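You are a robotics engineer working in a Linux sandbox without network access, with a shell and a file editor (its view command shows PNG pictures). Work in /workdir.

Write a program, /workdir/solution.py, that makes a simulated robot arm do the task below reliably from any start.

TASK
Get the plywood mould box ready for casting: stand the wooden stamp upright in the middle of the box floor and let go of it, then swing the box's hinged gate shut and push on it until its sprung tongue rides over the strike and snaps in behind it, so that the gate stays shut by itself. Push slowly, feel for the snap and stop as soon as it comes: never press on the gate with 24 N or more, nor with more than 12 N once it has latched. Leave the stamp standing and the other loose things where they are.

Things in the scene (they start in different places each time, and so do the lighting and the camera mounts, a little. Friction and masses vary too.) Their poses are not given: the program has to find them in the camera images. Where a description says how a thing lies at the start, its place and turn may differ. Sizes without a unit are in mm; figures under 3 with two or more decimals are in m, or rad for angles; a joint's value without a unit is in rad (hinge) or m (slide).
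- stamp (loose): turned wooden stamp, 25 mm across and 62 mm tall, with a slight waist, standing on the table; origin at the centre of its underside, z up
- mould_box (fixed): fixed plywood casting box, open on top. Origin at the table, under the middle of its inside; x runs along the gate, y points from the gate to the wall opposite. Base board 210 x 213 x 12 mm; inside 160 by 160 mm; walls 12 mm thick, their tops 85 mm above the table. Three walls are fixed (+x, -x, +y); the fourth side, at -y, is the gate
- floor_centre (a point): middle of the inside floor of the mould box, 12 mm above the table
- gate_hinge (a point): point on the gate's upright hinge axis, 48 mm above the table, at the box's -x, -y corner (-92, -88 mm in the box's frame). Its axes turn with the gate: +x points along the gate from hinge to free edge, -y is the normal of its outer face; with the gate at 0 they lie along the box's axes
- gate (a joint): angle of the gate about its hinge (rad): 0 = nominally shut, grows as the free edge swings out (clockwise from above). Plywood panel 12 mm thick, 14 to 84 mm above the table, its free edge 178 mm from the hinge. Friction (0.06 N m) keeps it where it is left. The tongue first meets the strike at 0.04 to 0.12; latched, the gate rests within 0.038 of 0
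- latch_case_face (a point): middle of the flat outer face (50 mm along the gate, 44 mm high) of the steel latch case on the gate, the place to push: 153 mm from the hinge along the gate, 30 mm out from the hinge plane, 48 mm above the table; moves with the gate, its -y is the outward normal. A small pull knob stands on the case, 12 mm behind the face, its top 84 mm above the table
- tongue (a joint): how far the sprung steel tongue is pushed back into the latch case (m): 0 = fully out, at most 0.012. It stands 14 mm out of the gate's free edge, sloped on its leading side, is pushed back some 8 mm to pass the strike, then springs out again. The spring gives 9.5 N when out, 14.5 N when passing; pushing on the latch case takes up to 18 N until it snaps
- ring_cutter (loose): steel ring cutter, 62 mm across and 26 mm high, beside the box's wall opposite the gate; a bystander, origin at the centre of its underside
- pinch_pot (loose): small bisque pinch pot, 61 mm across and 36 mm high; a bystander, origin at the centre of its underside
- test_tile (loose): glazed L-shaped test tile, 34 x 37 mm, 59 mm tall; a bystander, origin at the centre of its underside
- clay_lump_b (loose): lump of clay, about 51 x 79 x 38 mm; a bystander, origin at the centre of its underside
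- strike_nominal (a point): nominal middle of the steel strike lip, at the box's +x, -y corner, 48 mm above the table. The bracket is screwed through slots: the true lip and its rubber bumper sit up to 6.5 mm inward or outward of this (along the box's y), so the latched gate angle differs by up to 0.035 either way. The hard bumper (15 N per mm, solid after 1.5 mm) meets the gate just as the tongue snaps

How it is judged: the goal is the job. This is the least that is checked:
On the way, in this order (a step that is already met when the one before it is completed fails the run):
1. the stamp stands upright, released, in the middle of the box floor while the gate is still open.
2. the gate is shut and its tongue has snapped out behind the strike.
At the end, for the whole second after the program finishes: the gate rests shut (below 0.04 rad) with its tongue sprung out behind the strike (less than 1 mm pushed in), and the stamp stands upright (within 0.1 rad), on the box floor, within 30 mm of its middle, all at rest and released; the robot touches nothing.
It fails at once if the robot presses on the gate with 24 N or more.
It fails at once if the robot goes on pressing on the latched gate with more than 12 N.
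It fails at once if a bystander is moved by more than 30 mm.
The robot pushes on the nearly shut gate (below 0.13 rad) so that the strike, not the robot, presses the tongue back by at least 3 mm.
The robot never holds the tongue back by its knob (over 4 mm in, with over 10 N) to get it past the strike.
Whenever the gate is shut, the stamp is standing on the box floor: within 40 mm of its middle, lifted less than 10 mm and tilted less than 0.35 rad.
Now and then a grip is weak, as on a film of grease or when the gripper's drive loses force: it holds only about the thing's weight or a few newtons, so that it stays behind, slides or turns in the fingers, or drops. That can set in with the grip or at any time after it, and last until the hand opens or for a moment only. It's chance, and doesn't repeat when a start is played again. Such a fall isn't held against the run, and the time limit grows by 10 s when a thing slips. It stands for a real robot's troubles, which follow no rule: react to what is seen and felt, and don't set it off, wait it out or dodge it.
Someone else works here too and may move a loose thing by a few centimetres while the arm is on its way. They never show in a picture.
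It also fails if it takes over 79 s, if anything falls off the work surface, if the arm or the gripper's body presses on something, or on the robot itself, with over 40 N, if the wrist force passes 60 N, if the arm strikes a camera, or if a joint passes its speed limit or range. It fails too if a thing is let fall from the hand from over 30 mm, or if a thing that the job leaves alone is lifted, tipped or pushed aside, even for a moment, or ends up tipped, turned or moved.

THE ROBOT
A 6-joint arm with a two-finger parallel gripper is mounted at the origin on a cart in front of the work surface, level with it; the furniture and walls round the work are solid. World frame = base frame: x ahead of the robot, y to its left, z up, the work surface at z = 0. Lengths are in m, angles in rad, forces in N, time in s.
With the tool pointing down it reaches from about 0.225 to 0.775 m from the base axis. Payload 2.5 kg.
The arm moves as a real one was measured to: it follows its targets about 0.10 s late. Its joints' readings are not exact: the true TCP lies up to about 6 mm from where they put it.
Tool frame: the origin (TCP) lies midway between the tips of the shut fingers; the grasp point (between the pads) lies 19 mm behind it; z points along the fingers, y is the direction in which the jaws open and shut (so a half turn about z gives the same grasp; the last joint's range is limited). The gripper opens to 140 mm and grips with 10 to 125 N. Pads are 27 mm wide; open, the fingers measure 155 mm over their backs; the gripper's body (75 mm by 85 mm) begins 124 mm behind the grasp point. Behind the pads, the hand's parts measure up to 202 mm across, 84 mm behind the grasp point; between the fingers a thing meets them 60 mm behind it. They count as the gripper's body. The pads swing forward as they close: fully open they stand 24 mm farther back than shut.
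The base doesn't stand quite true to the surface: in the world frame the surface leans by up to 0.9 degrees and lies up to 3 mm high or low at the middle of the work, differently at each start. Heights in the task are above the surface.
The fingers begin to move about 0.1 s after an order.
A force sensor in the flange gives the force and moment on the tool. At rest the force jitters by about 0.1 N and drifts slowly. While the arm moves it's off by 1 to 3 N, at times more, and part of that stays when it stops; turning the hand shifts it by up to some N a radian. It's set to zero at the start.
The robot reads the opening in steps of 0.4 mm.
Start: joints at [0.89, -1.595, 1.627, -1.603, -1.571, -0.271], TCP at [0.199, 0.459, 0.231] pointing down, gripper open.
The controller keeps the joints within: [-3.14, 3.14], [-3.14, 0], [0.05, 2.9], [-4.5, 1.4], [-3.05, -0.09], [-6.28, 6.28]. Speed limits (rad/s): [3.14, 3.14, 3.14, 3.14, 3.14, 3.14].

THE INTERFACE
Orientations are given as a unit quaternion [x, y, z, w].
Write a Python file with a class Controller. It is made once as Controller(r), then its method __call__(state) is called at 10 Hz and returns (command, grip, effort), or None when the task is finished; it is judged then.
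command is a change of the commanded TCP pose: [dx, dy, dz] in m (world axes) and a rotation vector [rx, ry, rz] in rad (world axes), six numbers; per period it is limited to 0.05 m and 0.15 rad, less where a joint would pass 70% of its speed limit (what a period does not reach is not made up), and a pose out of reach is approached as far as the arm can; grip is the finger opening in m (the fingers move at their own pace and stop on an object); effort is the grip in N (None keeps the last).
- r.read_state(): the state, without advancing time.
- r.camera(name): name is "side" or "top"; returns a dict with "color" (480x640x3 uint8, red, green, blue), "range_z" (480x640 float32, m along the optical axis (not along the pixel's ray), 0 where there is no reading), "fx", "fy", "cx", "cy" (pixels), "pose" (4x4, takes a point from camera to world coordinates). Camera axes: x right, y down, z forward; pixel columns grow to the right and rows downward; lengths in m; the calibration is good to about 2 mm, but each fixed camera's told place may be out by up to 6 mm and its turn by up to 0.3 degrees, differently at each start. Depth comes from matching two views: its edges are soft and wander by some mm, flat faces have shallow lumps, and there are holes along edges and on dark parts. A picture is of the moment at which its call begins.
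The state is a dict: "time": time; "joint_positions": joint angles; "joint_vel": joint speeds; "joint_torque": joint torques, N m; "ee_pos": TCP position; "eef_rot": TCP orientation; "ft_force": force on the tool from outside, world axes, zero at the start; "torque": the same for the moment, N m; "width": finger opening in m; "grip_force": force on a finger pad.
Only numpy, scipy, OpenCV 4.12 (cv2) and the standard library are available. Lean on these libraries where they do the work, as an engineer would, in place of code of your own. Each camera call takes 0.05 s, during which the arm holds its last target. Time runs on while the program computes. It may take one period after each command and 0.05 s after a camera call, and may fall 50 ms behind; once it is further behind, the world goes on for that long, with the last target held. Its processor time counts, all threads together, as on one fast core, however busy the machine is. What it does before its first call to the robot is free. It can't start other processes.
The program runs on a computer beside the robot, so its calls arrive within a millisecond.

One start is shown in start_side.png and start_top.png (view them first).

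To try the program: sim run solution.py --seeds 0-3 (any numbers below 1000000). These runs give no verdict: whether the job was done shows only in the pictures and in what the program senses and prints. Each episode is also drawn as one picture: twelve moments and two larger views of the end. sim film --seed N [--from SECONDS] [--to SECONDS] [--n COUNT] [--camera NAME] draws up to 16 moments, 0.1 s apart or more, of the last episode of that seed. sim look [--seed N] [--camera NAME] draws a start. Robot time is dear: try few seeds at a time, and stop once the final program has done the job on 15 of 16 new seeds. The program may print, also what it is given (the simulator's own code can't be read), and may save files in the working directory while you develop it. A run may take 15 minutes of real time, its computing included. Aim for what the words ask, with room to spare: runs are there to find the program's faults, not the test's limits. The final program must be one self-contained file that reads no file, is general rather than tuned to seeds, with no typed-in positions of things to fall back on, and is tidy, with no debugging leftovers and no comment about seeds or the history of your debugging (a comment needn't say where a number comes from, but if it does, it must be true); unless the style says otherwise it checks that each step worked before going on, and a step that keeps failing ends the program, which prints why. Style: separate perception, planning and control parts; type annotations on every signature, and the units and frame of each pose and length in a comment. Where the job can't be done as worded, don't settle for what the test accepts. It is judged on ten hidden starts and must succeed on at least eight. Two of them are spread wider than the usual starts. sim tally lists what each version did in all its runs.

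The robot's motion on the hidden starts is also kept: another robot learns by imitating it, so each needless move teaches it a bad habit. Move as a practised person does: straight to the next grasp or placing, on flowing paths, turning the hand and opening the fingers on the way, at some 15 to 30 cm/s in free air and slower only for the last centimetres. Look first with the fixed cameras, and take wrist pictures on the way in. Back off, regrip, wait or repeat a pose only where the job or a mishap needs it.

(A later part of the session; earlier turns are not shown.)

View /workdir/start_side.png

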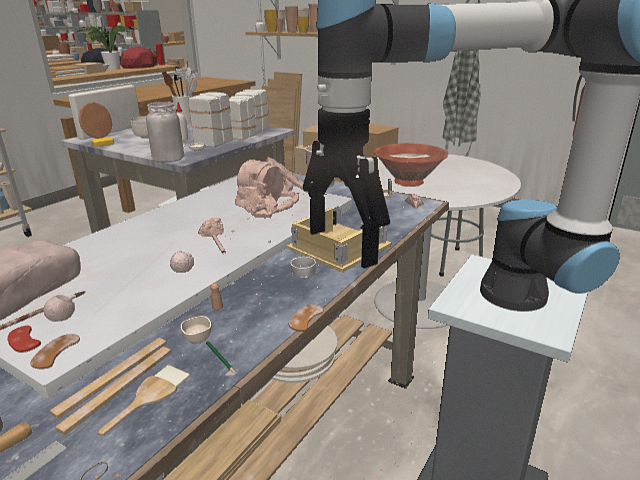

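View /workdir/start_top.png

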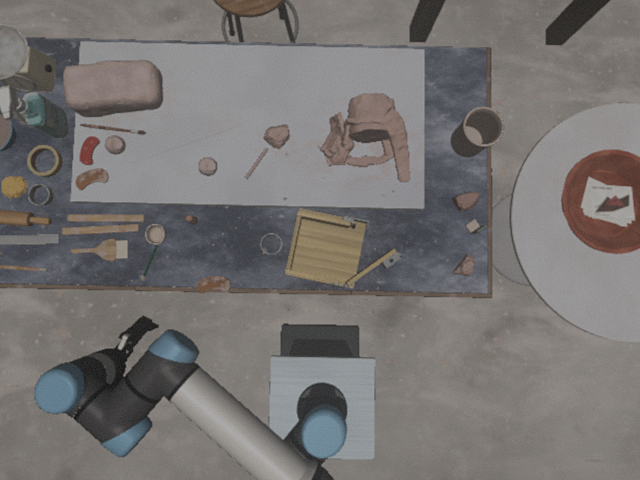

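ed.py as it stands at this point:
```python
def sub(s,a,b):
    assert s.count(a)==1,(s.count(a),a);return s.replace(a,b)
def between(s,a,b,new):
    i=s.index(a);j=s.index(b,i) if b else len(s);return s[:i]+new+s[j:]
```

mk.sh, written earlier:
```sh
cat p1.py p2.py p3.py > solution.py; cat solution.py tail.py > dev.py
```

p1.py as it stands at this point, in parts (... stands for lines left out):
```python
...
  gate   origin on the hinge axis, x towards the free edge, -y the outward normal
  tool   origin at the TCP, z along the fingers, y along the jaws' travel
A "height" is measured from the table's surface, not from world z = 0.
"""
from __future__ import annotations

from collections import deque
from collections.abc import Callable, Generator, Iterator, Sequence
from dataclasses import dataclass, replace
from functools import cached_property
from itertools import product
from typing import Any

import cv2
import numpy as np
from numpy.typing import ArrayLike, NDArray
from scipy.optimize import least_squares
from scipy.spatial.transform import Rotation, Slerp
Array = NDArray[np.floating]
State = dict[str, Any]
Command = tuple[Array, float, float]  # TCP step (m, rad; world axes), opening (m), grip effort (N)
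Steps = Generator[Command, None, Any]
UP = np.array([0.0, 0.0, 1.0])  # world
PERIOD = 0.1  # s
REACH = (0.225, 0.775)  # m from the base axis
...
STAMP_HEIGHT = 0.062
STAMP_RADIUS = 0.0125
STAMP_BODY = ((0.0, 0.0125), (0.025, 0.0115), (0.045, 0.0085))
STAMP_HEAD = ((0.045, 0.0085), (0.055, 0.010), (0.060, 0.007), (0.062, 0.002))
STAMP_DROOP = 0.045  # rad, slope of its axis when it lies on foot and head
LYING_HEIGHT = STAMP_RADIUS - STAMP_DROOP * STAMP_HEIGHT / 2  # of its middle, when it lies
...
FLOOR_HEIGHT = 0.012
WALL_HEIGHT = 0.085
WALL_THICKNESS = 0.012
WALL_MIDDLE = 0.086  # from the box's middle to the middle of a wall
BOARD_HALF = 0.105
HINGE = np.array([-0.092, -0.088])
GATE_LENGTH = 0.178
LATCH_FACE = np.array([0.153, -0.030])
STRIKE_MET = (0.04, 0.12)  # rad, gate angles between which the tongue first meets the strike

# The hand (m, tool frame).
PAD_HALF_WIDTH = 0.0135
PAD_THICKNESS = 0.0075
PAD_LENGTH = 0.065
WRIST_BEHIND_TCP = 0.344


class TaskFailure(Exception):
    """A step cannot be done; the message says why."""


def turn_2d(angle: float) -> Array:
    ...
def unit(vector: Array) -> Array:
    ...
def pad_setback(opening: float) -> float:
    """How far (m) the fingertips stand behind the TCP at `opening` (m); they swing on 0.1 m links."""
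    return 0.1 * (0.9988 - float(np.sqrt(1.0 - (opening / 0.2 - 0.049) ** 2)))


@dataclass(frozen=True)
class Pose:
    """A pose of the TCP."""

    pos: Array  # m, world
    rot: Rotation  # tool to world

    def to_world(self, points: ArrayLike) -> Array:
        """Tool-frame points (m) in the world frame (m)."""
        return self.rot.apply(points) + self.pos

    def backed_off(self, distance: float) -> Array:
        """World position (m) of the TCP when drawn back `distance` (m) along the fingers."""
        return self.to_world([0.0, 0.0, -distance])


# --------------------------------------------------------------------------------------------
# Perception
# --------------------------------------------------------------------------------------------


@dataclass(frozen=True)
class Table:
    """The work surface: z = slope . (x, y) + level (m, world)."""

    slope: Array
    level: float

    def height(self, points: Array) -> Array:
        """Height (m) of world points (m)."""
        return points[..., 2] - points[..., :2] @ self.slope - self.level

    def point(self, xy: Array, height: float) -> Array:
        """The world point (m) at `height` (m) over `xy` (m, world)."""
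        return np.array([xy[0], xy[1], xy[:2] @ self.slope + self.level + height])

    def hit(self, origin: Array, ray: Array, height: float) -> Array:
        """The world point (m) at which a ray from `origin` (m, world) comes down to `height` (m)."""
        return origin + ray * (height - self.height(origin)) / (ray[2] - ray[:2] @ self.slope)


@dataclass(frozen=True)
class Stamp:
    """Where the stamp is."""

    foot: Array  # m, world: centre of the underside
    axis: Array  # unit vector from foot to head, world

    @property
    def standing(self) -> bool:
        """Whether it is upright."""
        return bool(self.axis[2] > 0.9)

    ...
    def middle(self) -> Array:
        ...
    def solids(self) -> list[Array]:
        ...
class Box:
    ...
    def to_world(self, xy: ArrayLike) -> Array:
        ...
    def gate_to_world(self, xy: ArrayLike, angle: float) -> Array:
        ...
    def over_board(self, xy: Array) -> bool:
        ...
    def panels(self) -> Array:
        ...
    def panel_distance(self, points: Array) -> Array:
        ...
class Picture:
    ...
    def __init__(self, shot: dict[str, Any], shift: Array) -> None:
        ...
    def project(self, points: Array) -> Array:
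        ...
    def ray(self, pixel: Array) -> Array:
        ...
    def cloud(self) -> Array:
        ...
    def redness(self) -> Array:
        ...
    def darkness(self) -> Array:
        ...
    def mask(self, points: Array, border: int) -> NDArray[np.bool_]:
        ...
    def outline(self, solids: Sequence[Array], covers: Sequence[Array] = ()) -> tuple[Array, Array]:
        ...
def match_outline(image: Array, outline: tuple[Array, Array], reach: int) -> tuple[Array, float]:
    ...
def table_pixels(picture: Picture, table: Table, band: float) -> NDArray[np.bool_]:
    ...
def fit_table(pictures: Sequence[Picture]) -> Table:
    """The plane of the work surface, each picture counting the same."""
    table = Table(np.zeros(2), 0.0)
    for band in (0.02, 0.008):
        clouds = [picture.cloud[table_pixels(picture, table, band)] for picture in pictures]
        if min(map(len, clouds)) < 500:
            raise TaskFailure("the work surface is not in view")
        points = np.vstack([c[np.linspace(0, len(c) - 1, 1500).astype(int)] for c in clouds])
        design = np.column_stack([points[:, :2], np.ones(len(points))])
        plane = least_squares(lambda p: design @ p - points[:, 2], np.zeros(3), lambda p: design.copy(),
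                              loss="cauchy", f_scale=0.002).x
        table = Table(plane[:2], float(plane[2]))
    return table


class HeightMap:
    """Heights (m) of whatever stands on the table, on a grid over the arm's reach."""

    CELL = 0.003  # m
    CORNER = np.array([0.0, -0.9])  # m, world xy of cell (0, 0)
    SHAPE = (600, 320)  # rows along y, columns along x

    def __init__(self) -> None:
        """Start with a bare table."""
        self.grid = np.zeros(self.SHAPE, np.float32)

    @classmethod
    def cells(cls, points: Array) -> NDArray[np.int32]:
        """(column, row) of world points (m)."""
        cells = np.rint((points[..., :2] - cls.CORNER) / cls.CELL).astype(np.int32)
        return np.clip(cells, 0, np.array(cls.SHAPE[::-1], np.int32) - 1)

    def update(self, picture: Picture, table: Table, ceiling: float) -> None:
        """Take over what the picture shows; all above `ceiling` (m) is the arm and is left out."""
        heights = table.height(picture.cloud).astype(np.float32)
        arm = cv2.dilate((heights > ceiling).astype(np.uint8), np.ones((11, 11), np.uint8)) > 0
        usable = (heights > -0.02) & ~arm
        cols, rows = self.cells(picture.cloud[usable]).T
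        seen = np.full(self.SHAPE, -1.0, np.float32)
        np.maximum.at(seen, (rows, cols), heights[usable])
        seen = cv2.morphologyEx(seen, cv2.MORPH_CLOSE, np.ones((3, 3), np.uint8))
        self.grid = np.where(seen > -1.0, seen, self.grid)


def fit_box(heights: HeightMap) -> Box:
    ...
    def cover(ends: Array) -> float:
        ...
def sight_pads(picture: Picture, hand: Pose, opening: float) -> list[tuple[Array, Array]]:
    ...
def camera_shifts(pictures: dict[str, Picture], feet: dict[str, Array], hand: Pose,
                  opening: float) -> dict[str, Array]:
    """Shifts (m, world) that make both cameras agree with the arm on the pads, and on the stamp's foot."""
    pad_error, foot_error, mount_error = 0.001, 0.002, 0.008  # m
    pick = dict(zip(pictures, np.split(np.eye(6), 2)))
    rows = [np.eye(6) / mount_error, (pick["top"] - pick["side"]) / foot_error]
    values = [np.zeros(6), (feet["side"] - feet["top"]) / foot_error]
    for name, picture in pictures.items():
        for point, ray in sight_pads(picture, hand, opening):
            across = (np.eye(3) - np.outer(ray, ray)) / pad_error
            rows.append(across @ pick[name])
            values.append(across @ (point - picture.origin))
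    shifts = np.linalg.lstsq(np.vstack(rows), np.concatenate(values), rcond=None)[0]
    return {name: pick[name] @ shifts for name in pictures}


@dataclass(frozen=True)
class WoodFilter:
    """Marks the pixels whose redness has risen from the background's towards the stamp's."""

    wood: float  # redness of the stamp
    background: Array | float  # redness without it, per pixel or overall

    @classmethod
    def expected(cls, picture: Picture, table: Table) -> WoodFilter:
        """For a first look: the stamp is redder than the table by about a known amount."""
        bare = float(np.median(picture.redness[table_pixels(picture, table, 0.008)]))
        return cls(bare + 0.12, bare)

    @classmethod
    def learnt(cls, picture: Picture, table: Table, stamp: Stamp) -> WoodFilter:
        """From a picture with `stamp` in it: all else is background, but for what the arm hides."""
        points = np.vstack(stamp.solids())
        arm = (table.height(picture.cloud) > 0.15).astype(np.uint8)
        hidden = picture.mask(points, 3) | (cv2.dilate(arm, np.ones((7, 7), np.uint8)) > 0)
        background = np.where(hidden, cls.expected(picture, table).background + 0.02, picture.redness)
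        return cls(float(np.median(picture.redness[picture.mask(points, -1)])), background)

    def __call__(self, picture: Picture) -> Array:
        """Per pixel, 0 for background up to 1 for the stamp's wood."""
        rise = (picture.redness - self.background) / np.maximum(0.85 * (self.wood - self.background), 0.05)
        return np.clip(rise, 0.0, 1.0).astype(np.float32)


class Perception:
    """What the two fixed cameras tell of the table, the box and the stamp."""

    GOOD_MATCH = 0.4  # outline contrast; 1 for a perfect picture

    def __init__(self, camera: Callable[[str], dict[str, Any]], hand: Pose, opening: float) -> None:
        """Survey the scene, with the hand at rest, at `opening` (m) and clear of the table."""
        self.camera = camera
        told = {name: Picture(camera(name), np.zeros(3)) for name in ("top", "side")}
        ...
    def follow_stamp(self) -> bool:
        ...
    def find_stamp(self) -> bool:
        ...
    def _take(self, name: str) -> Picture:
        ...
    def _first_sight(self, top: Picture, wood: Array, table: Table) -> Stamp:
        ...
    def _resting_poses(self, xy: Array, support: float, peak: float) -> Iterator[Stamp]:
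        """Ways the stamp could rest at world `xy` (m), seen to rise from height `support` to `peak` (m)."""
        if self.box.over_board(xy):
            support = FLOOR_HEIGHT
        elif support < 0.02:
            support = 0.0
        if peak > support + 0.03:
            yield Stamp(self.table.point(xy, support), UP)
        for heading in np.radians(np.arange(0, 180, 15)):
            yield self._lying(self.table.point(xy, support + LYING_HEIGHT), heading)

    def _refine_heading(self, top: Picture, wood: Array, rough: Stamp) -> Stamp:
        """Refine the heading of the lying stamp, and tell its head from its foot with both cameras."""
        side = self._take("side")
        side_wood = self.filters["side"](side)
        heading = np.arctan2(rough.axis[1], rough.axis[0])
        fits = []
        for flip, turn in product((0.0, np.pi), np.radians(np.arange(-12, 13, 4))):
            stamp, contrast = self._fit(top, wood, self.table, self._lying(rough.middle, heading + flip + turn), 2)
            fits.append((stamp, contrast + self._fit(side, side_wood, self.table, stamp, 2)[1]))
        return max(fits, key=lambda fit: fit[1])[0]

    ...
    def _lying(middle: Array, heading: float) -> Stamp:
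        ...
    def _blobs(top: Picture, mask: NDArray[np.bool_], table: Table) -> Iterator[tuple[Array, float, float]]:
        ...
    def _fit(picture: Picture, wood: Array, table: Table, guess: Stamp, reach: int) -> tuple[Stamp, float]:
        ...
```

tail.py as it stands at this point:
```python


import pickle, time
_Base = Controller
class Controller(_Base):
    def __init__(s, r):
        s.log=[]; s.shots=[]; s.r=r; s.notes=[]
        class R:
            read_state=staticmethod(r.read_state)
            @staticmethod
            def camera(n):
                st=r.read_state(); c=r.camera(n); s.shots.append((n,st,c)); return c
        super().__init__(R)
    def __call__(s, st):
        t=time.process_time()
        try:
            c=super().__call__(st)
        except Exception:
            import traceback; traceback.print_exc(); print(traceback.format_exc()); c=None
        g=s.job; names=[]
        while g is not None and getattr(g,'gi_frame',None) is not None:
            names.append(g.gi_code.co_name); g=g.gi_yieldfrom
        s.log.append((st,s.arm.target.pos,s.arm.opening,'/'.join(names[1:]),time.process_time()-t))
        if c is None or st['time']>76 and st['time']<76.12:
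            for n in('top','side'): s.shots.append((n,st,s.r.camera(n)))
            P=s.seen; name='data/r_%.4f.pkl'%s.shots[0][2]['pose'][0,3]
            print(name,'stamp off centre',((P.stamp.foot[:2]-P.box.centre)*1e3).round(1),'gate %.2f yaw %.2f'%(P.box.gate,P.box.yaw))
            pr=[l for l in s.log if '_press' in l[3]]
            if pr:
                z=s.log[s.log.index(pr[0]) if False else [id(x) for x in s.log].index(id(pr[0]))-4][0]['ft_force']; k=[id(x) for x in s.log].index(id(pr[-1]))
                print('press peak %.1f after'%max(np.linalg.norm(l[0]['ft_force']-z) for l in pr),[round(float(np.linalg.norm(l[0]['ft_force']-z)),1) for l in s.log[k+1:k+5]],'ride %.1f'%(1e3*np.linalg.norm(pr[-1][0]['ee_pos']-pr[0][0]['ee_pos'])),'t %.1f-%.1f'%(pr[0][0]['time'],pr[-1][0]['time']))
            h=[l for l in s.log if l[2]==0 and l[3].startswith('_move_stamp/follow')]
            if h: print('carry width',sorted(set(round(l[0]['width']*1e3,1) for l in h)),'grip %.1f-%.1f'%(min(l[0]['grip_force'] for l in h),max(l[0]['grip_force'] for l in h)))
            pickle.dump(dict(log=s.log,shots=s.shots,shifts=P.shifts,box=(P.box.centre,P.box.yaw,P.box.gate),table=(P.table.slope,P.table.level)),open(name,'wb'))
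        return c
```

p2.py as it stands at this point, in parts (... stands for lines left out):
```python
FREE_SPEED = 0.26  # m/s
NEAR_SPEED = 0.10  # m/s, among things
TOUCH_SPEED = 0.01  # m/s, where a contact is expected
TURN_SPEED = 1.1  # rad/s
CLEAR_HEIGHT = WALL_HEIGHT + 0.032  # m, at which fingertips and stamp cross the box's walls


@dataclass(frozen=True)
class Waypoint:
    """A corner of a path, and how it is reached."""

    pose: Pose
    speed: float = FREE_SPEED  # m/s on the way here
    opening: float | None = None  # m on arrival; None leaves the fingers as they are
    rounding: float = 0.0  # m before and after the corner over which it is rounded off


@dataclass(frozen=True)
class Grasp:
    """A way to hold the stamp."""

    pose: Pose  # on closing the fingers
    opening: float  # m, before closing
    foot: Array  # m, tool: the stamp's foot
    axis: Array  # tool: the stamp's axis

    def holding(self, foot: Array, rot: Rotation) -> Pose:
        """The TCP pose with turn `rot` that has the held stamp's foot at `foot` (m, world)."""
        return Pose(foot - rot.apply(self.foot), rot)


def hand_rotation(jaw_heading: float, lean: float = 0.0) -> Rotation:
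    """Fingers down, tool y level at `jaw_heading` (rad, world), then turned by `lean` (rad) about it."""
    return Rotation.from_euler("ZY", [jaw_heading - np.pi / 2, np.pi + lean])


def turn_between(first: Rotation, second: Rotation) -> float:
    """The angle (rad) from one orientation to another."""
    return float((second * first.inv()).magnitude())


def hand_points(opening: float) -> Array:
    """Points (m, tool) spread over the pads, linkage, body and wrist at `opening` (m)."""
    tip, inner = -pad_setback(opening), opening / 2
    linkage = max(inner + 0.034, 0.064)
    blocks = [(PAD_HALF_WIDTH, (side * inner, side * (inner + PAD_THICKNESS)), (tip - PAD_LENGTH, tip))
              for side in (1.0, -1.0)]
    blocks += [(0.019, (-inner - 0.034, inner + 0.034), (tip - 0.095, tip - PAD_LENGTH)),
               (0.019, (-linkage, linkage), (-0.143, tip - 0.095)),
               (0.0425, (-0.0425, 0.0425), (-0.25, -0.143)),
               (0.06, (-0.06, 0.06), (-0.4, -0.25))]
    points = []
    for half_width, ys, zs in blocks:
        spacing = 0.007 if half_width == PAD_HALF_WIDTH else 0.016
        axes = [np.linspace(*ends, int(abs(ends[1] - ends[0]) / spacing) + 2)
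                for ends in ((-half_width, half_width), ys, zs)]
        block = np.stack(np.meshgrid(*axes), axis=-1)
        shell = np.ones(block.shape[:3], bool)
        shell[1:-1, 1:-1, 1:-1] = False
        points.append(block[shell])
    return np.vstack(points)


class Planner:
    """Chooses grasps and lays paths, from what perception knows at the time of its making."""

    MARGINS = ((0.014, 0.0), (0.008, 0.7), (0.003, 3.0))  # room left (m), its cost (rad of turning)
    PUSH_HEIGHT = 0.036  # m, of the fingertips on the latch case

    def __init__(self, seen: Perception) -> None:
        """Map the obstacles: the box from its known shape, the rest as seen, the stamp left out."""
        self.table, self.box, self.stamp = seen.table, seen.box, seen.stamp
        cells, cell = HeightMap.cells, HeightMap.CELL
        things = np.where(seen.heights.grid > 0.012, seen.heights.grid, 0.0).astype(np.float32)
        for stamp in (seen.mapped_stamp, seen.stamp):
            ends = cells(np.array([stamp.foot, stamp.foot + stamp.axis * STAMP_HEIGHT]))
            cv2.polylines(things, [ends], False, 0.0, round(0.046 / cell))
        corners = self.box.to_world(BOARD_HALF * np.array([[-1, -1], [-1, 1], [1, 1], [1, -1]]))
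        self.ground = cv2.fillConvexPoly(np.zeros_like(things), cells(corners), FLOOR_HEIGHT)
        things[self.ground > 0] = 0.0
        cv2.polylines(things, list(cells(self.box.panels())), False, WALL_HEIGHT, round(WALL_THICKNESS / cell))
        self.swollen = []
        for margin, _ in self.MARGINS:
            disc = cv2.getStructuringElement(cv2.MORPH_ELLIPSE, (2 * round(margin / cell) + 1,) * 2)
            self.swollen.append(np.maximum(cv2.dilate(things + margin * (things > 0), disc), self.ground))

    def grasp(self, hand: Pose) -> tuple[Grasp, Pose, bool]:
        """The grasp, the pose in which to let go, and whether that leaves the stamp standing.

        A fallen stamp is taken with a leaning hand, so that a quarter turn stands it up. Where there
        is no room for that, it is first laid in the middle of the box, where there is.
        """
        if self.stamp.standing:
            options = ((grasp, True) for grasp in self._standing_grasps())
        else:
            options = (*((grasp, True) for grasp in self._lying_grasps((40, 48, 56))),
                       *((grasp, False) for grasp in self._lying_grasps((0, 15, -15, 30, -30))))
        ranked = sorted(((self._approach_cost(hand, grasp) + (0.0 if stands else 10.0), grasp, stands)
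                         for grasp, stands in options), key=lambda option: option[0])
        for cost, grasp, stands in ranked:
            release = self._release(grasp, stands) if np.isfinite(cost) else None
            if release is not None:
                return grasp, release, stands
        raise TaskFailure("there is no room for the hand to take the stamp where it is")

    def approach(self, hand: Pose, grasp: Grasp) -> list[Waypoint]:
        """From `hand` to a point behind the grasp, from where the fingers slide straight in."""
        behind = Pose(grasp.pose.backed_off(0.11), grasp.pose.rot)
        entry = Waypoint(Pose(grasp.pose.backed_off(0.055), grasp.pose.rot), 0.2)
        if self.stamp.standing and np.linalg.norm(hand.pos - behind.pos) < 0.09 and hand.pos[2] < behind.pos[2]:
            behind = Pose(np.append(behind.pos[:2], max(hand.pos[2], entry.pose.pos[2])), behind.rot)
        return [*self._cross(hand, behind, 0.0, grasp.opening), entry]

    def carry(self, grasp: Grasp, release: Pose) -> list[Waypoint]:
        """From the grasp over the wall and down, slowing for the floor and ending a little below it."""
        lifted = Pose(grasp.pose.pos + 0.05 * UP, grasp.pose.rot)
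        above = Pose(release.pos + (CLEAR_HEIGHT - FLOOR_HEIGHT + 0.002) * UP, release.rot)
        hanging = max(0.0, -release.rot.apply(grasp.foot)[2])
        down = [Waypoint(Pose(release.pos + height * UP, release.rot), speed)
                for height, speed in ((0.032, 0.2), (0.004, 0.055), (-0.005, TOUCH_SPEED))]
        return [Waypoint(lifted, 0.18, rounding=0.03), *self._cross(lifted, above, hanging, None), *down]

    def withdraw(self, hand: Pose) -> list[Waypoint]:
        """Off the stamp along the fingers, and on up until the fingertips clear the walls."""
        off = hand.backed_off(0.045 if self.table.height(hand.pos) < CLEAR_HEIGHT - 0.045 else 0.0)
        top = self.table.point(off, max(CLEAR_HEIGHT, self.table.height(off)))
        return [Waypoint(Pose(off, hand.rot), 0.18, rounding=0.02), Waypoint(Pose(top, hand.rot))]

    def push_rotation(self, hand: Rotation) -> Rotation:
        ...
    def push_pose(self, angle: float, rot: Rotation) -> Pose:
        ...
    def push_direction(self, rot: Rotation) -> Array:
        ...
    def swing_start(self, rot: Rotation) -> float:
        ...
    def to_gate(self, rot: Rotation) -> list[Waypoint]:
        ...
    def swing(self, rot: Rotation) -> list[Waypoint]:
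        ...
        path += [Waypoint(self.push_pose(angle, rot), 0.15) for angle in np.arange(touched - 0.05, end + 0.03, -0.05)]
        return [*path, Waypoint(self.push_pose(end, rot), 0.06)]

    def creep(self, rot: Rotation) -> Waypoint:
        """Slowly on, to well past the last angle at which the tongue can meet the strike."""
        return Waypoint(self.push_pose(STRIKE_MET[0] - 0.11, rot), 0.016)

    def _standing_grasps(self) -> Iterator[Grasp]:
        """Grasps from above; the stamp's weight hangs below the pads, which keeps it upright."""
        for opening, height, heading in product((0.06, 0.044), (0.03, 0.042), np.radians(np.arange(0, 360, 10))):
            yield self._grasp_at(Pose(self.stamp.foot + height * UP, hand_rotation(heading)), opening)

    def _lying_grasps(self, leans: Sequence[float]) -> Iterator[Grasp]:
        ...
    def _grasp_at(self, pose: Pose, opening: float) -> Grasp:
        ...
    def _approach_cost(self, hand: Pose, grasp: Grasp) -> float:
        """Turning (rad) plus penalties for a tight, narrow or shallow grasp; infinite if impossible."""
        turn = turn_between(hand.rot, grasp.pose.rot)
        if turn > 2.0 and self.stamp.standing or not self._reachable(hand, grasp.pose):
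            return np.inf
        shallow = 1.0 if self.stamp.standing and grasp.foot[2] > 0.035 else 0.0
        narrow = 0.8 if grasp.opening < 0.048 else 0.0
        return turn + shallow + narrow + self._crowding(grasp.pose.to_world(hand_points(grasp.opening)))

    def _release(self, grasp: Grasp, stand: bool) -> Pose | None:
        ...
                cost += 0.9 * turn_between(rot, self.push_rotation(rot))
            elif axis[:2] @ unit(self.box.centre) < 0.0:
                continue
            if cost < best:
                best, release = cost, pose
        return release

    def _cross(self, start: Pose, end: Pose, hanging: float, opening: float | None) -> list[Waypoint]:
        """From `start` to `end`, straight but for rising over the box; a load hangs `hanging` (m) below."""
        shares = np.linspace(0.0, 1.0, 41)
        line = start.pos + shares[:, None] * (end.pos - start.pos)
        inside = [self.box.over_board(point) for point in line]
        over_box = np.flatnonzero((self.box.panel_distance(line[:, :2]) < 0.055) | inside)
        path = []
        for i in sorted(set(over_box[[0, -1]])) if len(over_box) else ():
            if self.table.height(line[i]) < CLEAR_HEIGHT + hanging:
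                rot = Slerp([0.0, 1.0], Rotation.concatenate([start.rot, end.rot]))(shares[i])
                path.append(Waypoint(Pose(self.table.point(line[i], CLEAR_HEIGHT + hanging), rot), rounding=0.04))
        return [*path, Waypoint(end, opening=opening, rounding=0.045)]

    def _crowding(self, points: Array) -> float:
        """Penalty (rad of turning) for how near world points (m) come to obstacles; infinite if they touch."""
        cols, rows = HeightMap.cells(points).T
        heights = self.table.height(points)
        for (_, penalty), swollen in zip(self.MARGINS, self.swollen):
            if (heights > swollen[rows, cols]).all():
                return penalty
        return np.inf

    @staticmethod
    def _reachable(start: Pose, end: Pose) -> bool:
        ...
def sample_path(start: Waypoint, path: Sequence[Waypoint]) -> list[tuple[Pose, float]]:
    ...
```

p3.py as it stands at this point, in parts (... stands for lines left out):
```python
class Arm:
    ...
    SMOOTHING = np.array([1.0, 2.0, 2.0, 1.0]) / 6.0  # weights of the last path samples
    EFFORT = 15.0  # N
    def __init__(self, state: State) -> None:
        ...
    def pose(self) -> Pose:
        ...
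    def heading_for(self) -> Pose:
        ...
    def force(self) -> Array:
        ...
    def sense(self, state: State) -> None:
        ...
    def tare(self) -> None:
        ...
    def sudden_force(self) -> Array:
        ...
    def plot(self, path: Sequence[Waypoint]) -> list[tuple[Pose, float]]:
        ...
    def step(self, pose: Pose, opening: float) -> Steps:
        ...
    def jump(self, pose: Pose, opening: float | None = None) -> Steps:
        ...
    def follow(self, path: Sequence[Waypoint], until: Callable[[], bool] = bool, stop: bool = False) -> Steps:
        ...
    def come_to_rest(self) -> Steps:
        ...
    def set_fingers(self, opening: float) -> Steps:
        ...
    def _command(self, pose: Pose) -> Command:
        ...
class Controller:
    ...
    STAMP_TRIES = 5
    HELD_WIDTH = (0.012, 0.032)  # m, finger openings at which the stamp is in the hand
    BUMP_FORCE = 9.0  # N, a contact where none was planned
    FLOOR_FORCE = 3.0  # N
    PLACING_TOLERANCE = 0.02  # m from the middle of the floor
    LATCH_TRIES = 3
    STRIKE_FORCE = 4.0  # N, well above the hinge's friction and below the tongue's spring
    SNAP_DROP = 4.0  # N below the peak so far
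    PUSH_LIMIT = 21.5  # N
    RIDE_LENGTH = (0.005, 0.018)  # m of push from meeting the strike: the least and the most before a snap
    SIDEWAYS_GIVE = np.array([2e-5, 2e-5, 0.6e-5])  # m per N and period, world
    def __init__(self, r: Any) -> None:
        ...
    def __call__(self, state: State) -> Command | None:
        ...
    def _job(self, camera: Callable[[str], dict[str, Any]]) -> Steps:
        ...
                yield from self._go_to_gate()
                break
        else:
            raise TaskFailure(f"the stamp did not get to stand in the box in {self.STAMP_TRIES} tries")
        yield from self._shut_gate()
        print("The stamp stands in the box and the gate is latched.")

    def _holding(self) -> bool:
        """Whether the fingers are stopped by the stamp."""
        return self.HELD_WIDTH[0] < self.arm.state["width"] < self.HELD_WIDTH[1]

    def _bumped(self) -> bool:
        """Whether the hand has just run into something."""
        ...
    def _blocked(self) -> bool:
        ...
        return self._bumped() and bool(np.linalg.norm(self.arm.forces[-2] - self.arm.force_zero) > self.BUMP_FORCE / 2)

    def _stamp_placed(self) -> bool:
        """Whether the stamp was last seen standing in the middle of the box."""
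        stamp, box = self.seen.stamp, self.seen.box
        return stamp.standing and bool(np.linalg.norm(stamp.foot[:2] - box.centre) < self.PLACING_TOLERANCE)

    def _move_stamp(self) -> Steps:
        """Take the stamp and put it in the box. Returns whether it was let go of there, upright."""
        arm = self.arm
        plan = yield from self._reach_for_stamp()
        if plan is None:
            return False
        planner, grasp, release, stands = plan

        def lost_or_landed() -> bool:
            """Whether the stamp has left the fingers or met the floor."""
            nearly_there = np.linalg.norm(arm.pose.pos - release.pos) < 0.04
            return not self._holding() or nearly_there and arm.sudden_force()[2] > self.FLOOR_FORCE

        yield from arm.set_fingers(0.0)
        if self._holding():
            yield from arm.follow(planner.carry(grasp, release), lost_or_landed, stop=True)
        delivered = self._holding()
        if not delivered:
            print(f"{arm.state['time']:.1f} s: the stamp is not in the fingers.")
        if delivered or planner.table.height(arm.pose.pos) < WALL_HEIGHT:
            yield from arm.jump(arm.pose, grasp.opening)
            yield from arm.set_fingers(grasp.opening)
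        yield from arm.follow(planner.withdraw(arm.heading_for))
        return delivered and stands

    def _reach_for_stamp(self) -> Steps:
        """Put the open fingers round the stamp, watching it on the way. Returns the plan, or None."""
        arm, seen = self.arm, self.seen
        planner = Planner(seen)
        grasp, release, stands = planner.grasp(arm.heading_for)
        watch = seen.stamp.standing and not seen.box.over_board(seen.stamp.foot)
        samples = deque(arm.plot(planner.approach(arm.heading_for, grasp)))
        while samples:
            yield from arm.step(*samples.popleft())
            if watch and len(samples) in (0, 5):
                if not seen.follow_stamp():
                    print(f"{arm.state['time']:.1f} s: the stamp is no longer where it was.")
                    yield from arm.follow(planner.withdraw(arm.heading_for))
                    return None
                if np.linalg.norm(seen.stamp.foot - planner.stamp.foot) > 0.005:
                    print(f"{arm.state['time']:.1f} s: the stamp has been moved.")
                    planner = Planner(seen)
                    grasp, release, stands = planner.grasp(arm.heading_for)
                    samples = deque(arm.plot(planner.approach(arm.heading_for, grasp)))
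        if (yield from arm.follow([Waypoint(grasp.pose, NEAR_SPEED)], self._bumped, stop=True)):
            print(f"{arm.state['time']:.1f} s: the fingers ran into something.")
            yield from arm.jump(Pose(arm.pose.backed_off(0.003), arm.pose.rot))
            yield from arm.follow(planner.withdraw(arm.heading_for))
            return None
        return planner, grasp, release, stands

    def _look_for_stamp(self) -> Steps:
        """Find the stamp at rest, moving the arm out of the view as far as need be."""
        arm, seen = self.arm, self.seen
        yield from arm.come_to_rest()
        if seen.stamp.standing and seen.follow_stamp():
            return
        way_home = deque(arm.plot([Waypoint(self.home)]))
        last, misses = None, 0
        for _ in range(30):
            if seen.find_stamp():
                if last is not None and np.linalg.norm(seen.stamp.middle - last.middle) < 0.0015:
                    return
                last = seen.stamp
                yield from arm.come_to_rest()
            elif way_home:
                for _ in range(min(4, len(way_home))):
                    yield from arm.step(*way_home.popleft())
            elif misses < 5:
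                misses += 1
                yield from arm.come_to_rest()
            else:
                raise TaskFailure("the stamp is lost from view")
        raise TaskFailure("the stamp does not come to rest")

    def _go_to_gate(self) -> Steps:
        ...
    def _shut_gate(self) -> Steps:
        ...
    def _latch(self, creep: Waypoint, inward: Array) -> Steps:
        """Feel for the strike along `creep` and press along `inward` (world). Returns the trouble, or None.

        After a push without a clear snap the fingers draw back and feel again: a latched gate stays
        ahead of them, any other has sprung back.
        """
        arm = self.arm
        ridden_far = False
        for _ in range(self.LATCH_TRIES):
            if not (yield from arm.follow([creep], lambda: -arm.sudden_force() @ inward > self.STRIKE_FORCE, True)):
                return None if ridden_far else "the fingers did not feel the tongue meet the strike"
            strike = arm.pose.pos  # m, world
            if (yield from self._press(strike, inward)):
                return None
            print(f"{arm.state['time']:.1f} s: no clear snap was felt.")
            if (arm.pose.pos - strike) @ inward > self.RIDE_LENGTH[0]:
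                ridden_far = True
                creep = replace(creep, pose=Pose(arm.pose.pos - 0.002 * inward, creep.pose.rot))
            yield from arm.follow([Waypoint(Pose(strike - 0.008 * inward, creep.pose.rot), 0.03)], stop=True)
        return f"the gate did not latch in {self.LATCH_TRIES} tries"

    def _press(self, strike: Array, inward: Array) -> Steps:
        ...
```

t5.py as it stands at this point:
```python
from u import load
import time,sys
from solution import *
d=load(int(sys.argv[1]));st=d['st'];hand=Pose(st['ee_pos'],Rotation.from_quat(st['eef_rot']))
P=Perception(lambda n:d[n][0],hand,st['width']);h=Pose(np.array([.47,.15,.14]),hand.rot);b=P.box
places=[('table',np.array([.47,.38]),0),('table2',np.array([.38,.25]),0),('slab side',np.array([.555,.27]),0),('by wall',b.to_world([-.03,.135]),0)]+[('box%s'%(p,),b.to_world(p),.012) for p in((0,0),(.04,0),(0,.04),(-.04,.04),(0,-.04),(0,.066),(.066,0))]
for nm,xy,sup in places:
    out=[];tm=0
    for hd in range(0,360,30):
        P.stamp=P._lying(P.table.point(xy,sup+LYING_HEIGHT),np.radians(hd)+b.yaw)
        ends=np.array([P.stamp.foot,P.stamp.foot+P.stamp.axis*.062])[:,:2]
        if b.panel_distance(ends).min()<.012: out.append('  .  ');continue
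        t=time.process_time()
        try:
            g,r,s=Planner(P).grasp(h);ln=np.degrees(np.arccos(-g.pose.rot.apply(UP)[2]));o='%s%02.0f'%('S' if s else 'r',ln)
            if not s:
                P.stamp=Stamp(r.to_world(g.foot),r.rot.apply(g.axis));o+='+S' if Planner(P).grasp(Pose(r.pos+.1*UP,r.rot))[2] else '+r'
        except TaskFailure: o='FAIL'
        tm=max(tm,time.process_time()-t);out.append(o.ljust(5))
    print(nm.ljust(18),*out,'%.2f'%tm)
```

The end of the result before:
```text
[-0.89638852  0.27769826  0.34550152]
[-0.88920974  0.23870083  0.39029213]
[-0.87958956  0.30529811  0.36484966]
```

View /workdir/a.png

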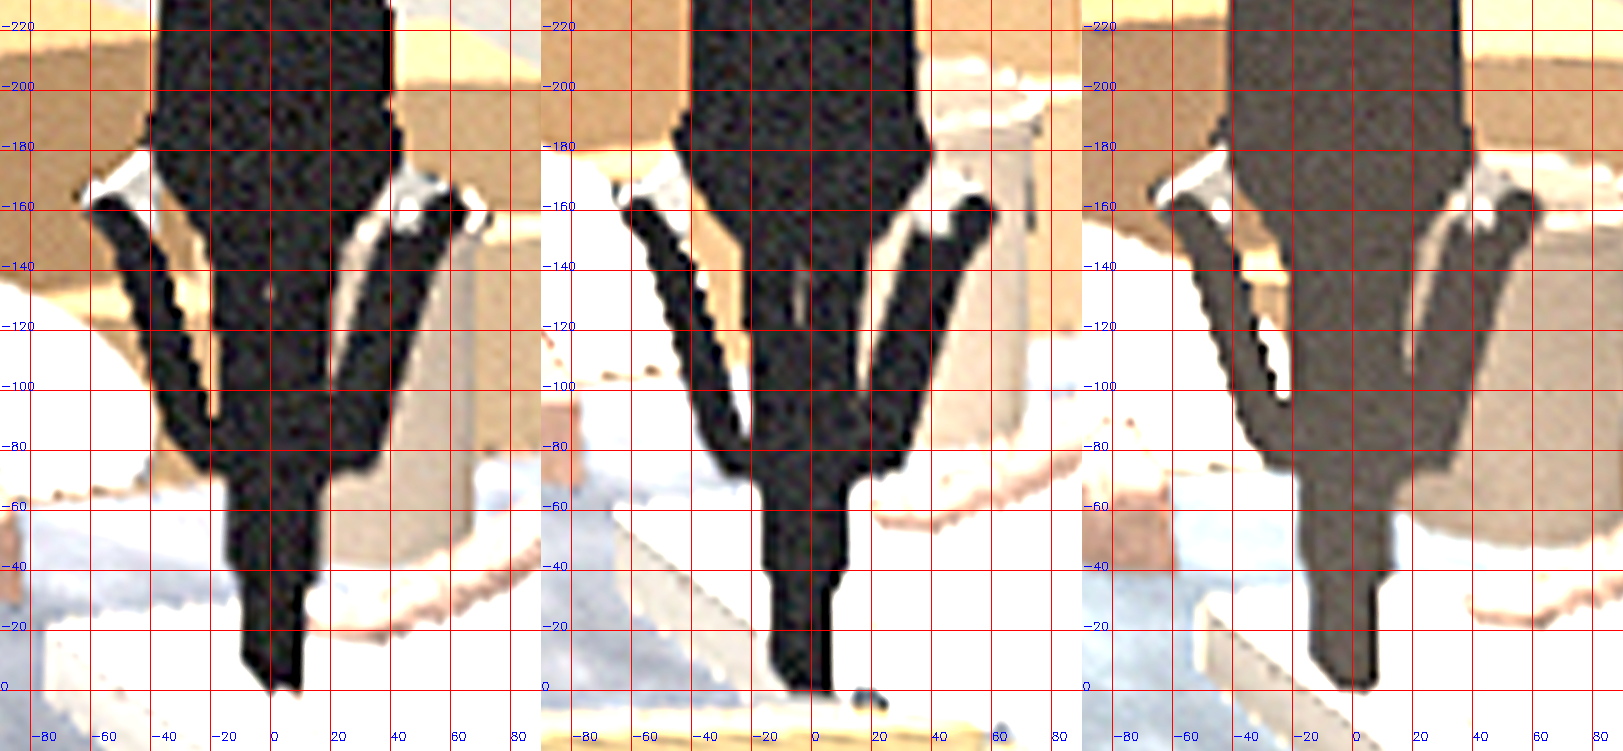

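```bash
cd /workdir; python3 - <<'E'
from ed import *
s=open('p1.py').read()
s=sub(s,"PAD_LENGTH = 0.065\n","")
s=sub(s,"GOOD_MATCH = 0.4 ","GOOD_MATCH = 0.45 ")
s=sub(s,"from dataclasses import dataclass, replace\nfrom functools import cached_property","from copy import copy\nfrom dataclasses import dataclass, replace\nfrom functools import cache, cached_property")
s=sub(s,"Callable, Generator, Iterator, Sequence","Callable, Generator, Iterable, Iterator, Sequence")
s=sub(s,'''    @property
    def standing(self)''','''    @classmethod
    def lying(cls, middle: Array, heading: float) -> Stamp:
        """The stamp lying about `middle` (m, world) with its head towards `heading` (rad, world)."""
        axis = unit(np.array([np.cos(heading), np.sin(heading), -STAMP_DROOP]))
        return cls(middle - axis * STAMP_HEIGHT / 2, axis)

    @property
    def heading(self) -> float:
        """Where its head points when it lies (rad, world)."""
        return float(np.arctan2(self.axis[1], self.axis[0]))

    @property
    def standing(self)''')
s=between(s,"    @staticmethod\n    def _lying(","    @staticmethod\n    def _blobs","")
s=s.replace("self._lying(","Stamp.lying(")
s=sub(s,"        heading = np.arctan2(rough.axis[1], rough.axis[0])\n","")
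s=sub(s,"            stamp, contrast = self._fit(top, wood, self.table, Stamp.lying(rough.middle, heading + flip + turn), 2)","            guess = Stamp.lying(rough.middle, rough.heading + flip + turn)\n            stamp, contrast = self._fit(top, wood, self.table, guess, 2)")
open('p1.py','w').write(s)

s=open('p2.py').read()
s=between(s,"@dataclass(frozen=True)\nclass Grasp","def hand_rotation",'''@dataclass(frozen=True)
class Transfer:
    """A way to take the stamp and put it down in the box."""

    grasp: Pose  # on closing the fingers
    opening: float  # m, before closing and after letting go
    release: Pose  # on letting go
    stands: bool  # whether the stamp is left upright


''')
s=between(s,"def hand_points(","    points = []",'''@cache
def hand_points(opening: float) -> Array:
    """Points (m, tool) spread over the pads, linkage, body and wrist at `opening` (m)."""
    tip, inner = -pad_setback(opening), opening / 2
    knuckle = 0.062 + opening / 5
    blocks = [(PAD_HALF_WIDTH, (side * inner, side * (inner + thickness)), (tip - end, tip - start))
              for side in (1.0, -1.0) for thickness, start, end in ((PAD_THICKNESS, 0.0, 0.04), (0.012, 0.04, 0.069))]
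    blocks += [(0.0175, (-inner - 0.033, inner + 0.033), (tip - 0.1, tip - 0.069)),
               (0.0175, (-knuckle, knuckle), (-0.185, tip - 0.1)),
               (0.0375, (-0.0425, 0.0425), (-0.25, -0.143)),
               (0.06, (-0.06, 0.06), (-0.4, -0.25))]
''')
s=sub(s,"spacing = 0.007 if half_width == PAD_HALF_WIDTH else 0.016","spacing = 0.008 if half_width < 0.02 else 0.014")
s=between(s,"    MARGINS = ","    def withdraw(",'''    MARGINS = ((0.014, 0.0), (0.008, 0.7), (0.003, 3.0))  # room left (m), its cost (rad of turning)
    PUSH_HEIGHT = 0.036  # m, of the fingertips on the latch case

    def __init__(self, seen: Perception) -> None:
        """Map the obstacles besides the box's panels, whose shape is known, and the stamp."""
        self.table, self.box, self.stamp = seen.table, seen.box, seen.stamp
        cells, cell = HeightMap.cells, HeightMap.CELL
        things = np.where(seen.heights.grid > 0.012, seen.heights.grid, 0.0).astype(np.float32)
        cv2.circle(things, cells(seen.mapped_stamp.foot).tolist(), round(0.024 / cell), 0.0, cv2.FILLED)
        corners = self.box.to_world(BOARD_HALF * np.array([[-1, -1], [-1, 1], [1, 1], [1, -1]]))
        board = cv2.fillConvexPoly(np.zeros_like(things), cells(corners), FLOOR_HEIGHT)
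        things[board > 0] = 0.0
        self.swollen = []  # obstacle heights (m) grown by each of MARGINS
        for margin, _ in self.MARGINS:
            disc = cv2.getStructuringElement(cv2.MORPH_ELLIPSE, (2 * round(margin / cell) + 1,) * 2)
            self.swollen.append(np.maximum(cv2.dilate(things + margin / 2 * (things > 0), disc), board))

    def transfer(self, hand: Pose) -> Transfer:
        """The handiest way, starting from `hand`, to get the stamp into the middle of the box.

        A fallen stamp is taken with a leaning hand, so that a quarter turn stands it up. Where there
        is no room for that, it is first laid down in the box in such a way that there is.
        """
        if self.stamp.standing:
            transfer = self._standing_up(hand, self._standing_grasps(hand))
        else:
            transfer = self._standing_up(hand, self._leaning_grasps()) or self._laying_down(hand)
        if transfer is None:
            raise TaskFailure("there is no room for the hand to take the stamp where it is")
        return transfer

    def approach(self, hand: Pose, transfer: Transfer) -> list[Waypoint]:
        """From `hand` to a point behind the grasp, from where the fingers slide straight in."""
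        grasp = transfer.grasp
        behind, entry = grasp.backed_off(0.11), grasp.backed_off(0.055)
        if self.stamp.standing and np.linalg.norm(hand.pos - behind) < 0.09:
            behind[2] = np.clip(hand.pos[2], entry[2], behind[2])
        return [*self._cross(hand, Pose(behind, grasp.rot), 0.0, transfer.opening),
                Waypoint(Pose(entry, grasp.rot), 0.2)]

    def slide_in(self, transfer: Transfer) -> list[Waypoint]:
        """The last stretch to the grasp; slow at the end if the fingertips come near the surface."""
        grasp = transfer.grasp
        if self.stamp.standing:
            return [Waypoint(grasp, NEAR_SPEED)]
        return [Waypoint(Pose(grasp.backed_off(0.012), grasp.rot), 0.06), Waypoint(grasp, TOUCH_SPEED)]

    def carry(self, transfer: Transfer) -> list[Waypoint]:
        """From the grasp over the wall and down, slowing for the floor and ending a little below it."""
        grasp, release = transfer.grasp, transfer.release
        lifted = Pose(grasp.pos + 0.05 * UP, grasp.rot)
        hanging = self.table.height(release.pos) - FLOOR_HEIGHT
        above = Pose(self.table.point(release.pos, CLEAR_HEIGHT + hanging + 0.002), release.rot)
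        down = [Waypoint(Pose(release.pos + height * UP, release.rot), speed)
                for height, speed in ((0.032, 0.2), (0.004, 0.055), (-0.005, TOUCH_SPEED))]
        return [Waypoint(lifted, 0.18, rounding=0.03), *self._cross(lifted, above, hanging, None), *down]

''')
s=between(s,"    def _standing_grasps(","    def _cross(",'''    def _standing_grasps(self, hand: Pose) -> Iterator[tuple[Pose, float, float]]:
        """Grasps from above, the stamp's weight hanging below the pads: pose, opening (m), penalty (rad)."""
        for heading in np.radians(np.arange(0, 360, 10)):
            rot = hand_rotation(heading)
            if turn_between(hand.rot, rot) < 1.7:
                for (opening, narrow), (height, shallow) in product(((0.06, 0.0), (0.042, 0.8)),
                                                                    ((0.03, 0.0), (0.042, 1.0))):
                    yield Pose(self.stamp.foot + height * UP, rot), opening, narrow + shallow

    def _lying_grasps(self, leans: Sequence[float], places: Sequence[float],
                      gap: float) -> Iterator[tuple[Pose, float, float]]:
        """Grasps across the lying stamp: pose, opening (m), penalty (rad).

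        The hand leans towards its head by each of `leans` (degrees). The pads' lowest part is at each
        of `places` (m from its middle towards its head), `gap` (m) above the surface.
        """
        along = unit(self.stamp.axis * [1.0, 1.0, 0.0])
        for (opening, narrow), lean, place, side in product(((0.05, 0.0), (0.036, 0.8)), np.radians(leans),
                                                            places, (1.0, -1.0)):
            rot = hand_rotation(self.stamp.heading + side * np.pi / 2, side * lean)
            lowest = self.stamp.middle + (gap - LYING_HEIGHT) * UP + place * along
            edge = rot.apply([PAD_HALF_WIDTH if lean else 0.0, 0.0, 0.0])
            yield Pose(lowest + edge * np.sign(edge[2]), rot), opening, narrow + 30.0 * abs(place)

    def _leaning_grasps(self) -> Iterator[tuple[Pose, float, float]]:
        """The grasps across the lying stamp from which it can be stood up."""
        return self._lying_grasps((40, 45, 50, 56), (0.0, -0.008, 0.008), 0.0035)

    def _ranked(self, hand: Pose, grasps: Iterable[tuple[Pose, float, float]]) -> list[tuple[Pose, float]]:
        """The possible grasps (pose, opening in m), those with least turning and most room first."""
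        costs = [(penalty + self._cost(hand, pose, opening), pose, opening) for pose, opening, penalty in grasps]
        return [option[1:] for option in sorted(costs, key=lambda option: option[0]) if np.isfinite(option[0])]

    def _releases(self, grasp: Pose, opening: float, goals: Iterable[tuple[Rotation, Array]]) -> list[Pose]:
        """Possible poses, best first, that turn the held stamp by a goal's turn and put its foot there (m, world)."""
        poses = [Pose(foot + turn.apply(grasp.pos - self.stamp.foot), turn * grasp.rot) for turn, foot in goals]
        costs = [self._cost(grasp, pose, opening) + 0.9 * turn_between(pose.rot, self.push_rotation(pose.rot))
                 for pose in poses]
        return [poses[i] for i in np.argsort(costs) if np.isfinite(costs[i])]

    def _standing_up(self, hand: Pose, grasps: Iterable[tuple[Pose, float, float]]) -> Transfer | None:
        """The best of `grasps` from which the stamp can be stood in the middle of the box, if any."""
        middle = self.table.point(self.box.centre, FLOOR_HEIGHT)
        righting = Rotation.align_vectors([UP], [self.stamp.axis])[0]
        goals = [(Rotation.from_rotvec(spin * UP) * righting, middle) for spin in np.radians(np.arange(0, 360, 15))]
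        for grasp, opening in self._ranked(hand, grasps):
            if releases := self._releases(grasp, opening, goals):
                return Transfer(grasp, opening, releases[0], True)
        return None

    def _laying_down(self, hand: Pose) -> Transfer | None:
        """A way to lay the fallen stamp in the box, its head towards the open gate, so that it can be stood up."""
        middle = self.table.point(self.box.centre, FLOOR_HEIGHT + LYING_HEIGHT + 0.001)
        goals = []
        for heading in self.box.yaw + np.radians(np.arange(-105, 60, 15)):
            later = copy(self)
            later.stamp = Stamp.lying(middle - 0.01 * np.array([np.cos(heading), np.sin(heading), 0.0]), heading)
            if any(later._cost(pose, pose, opening) + penalty < 0.5 for pose, opening, penalty in later._leaning_grasps()):
                goals.append((Rotation.from_rotvec((heading - self.stamp.heading) * UP), later.stamp.foot))
        grasps = (*self._lying_grasps((0, 15, -15, 30, -30), (0.0, -0.012, 0.012), 0.0035),
                  *self._lying_grasps((0,), (0.0, -0.012, 0.012, -0.022, 0.022), 0.006))
        for grasp, opening in self._ranked(hand, grasps):
            if releases := self._releases(grasp, opening, goals):
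                return Transfer(grasp, opening, releases[0], False)
        return None

    def _cost(self, start: Pose, end: Pose, opening: float) -> float:
        """Turning (rad) from `start` to `end`, plus the penalty for crowding there at `opening` (m)."""
        if not self._reachable(start, end):
            return np.inf
        return turn_between(start.rot, end.rot) + self._crowding(end.to_world(hand_points(opening)))

''')
s=between(s,"        cols, rows = HeightMap.cells(points).T","        return np.inf\n\n    @staticmethod",'''        cols, rows = HeightMap.cells(points).T
        heights = self.table.height(points)
        low = heights < WALL_HEIGHT + self.MARGINS[0][0]
        beside = self.box.panel_distance(points[low, :2]) - WALL_THICKNESS / 2
        room = np.maximum(beside, 2.0 * (heights[low] - WALL_HEIGHT)).min(initial=np.inf)
        for (margin, penalty), swollen in zip(self.MARGINS, self.swollen):
            if room > margin and (heights > swollen[rows, cols]).all():
                return penalty
''')
open('p2.py','w').write(s)

s=open('p3.py').read()
s=between(s,"    def _move_stamp(","    def _look_for_stamp(",'''    def _move_stamp(self) -> Steps:
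        """Take the stamp and put it in the box. Returns whether it was let go of there, upright."""
        arm = self.arm
        planner, transfer = yield from self._reach_for_stamp()
        delivered = False
        if transfer is not None:
            delivered = yield from self._carry(planner, transfer)
            if delivered or planner.table.height(arm.pose.pos) < WALL_HEIGHT:
                yield from arm.jump(arm.pose, transfer.opening)
                yield from arm.set_fingers(transfer.opening)
        yield from arm.follow(planner.withdraw(arm.heading_for))
        return delivered and transfer.stands

    def _reach_for_stamp(self) -> Steps:
        """Put the open fingers round the stamp, watching it on the way.

        Returns the planner last used and its transfer, which is None if the fingers did not get there.
        """
        arm, seen = self.arm, self.seen
        planner = Planner(seen)
        transfer = planner.transfer(arm.heading_for)
        watch = seen.stamp.standing and not seen.box.over_board(seen.stamp.foot)
        samples = deque(arm.plot(planner.approach(arm.heading_for, transfer)))
        while samples:
            yield from arm.step(*samples.popleft())
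            if watch and len(samples) in (0, 5):
                if not seen.follow_stamp():
                    self._note("the stamp is no longer where it was")
                    return planner, None
                if np.linalg.norm(seen.stamp.foot - planner.stamp.foot) > 0.005:
                    self._note("the stamp has been moved")
                    planner = Planner(seen)
                    transfer = planner.transfer(arm.heading_for)
                    samples = deque(arm.plot(planner.approach(arm.heading_for, transfer)))
        if (yield from arm.follow(planner.slide_in(transfer), self._bumped, stop=True)):
            short = np.linalg.norm(arm.pose.pos - transfer.grasp.pos)
            yield from arm.jump(Pose(arm.pose.pos + 0.002 * UP, arm.target.rot))
            if short > 0.006:
                self._note("the fingers ran into something")
                return planner, None
        return planner, transfer

    def _carry(self, planner: Planner, transfer: Transfer) -> Steps:
        """Grip the stamp and carry it down onto the box floor. Returns whether it is still in the fingers."""
        arm = self.arm

        def lost_or_landed() -> bool:
            """Whether the stamp has left the fingers or met the floor."""
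            nearly_there = np.linalg.norm(arm.pose.pos - transfer.release.pos) < 0.04
            return not self._holding() or nearly_there and descending() and arm.sudden_force()[2] > self.FLOOR_FORCE

        def descending() -> bool:
            """Whether the hand is being lowered."""
            return bool(arm.target.pos[2] < arm.pose.pos[2])

        yield from arm.set_fingers(0.0)
        if self._holding():
            yield from arm.follow(planner.carry(transfer), lost_or_landed, stop=True)
        if not self._holding():
            self._note("the stamp is not in the fingers")
        return self._holding()

''')
s=sub(s,'''print(f"{arm.state['time']:.1f} s: no clear snap was felt.")''','self._note("no clear snap was felt")')
s=sub(s,'''    def _holding(self)''','''    def _note(self, event: str) -> None:
        """Report something that calls for a change of plan."""
        print(f"At {self.arm.state['time']:.1f} s {event}.")

    def _holding(self)''')
open('p3.py','w').write(s)
s=open('t5.py').read()
s=s.replace("P._lying","Stamp.lying").replace("g,r,s=Planner(P).grasp(h);ln=np.degrees(np.arccos(-g.pose.rot.apply(UP)[2]))","T=Planner(P).transfer(h);g,r,s=T.grasp,T.release,T.stands;ln=np.degrees(np.arccos(min(1,-g.rot.apply(UP)[2])))")
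s=s.replace("P.stamp=Stamp(r.to_world(g.foot),r.rot.apply(g.axis));o+='+S' if Planner(P).grasp(Pose(r.pos+.1*UP,r.rot))[2]","q=r.rot*g.rot.inv();P.stamp=Stamp(r.pos+q.apply(P.stamp.foot-g.pos),q.apply(P.stamp.axis));o+='+S' if Planner(P).transfer(Pose(r.pos+.1*UP,r.rot)).stands")
s=s.replace("(0,.066),(.066,0)","(0,.055),(.055,0)")
open('t5.py','w').write(s)
s=open('tail.py').read().replace("'_move_stamp/follow'","'_move_stamp/_carry/follow'");open('tail.py','w').write(s)
E
sh mk.sh; for i in 0 4; do OMP_NUM_THREADS=1 python3 t5.py $i; done
```

```text
table              S40   r00+S r00+S r00+S S45   S45   S45   S45   S45   S45   S45   S45   0.26
table2             S45   S45   S45   S45   S45   S45   S45   r00+S r00+S S45   S45   S45   0.26
slab side          r00+S r00+S r00+S r00+S S45   S45   S45   S45   S45   S45   S45   S45   0.25
by wall            FAIL  S45   S40   S45   S56   S45   FAIL  r30+S r15+S r00+S r15+S r30+S 0.27
box(0, 0)          S40   r00+S r00+S S40   r00+S r00+S r00+S r00+S S40   S40   S40   r00+S 0.29
box(0.04, 0)       r00+S r30+S r00+S r00+S r00+S S40   r00+S S40   S45   r00+S r00+S r15+S 0.28
box(0, 0.04)       r00+S r00+S r15+S r00+S r15+S r00+S r00+S r00+S S40   S40   S40   r00+S 0.28
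box(-0.04, 0.04)   r00+S r00+S r00+S r00+S r30+S r30+S r00+S r00+S r00+S r00+S S45   S45   0.27
box(0, -0.04)      S40   r00+S S40   S40   S40   r00+S r00+S r00+S S40   S40   S40   r00+S 0.29
box(0, 0.055)      FAIL  r00+S   .     .     .   r00+S FAIL  r00+S   .     .     .   r00+S 0.26
box(0.055, 0)        .     .   r00+S FAIL  r00+S   .     .     .   r00+S FAIL  r00+S   .   0.26
table              r00+S r00+S r00+S S45   S45   S45   S45   S45   S45   S45   S45   S45   0.24
table2             S45   S45   S45   S45   S45   S45   r00+S r00+S r00+S S45   S45   S45   0.28
slab side          r00+S r00+S r00+S S45   S56   S45   S45   S45   S40   S40   S45   r00+S 0.26
by wall            FAIL  S56   S40   S45   S56   r30+S FAIL  FAIL  r15+S r00+S r15+S FAIL  0.26
box(0, 0)          S40   r00+S r00+S S40   r00+S r00+S r00+S r00+S r00+S S40   r00+S r00+S 0.28
box(0.04, 0)       r00+S r00+S r00+S r00+S r00+S r00+S r00+S S45   S45   r00+S r00+S r00+S 0.32
box(0, 0.04)       r00+S r00+S r15+S r00+S r00+S r00+S r00+S r00+S r15+S S40   r00+S r00+S 0.28
box(-0.04, 0.04)   r00+S r00+S r00+S r00+S r00+S r00+S r00+S r00+S r00+S r00+S S45   S45   0.26
box(0, -0.04)      S40   r00+S r00+S S40   r00+S r00+S r00+S r00+S r00+S r00+S r00+S r00+S 0.31
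box(0, 0.055)      FAIL  r00+S   .     .     .   r00+S FAIL  r00+S   .     .     .   r00+S 0.25
box(0.055, 0)        .     .   r00+S FAIL  r00+S   .     .     .   r00+S FAIL  r00+S   .   0.25
```

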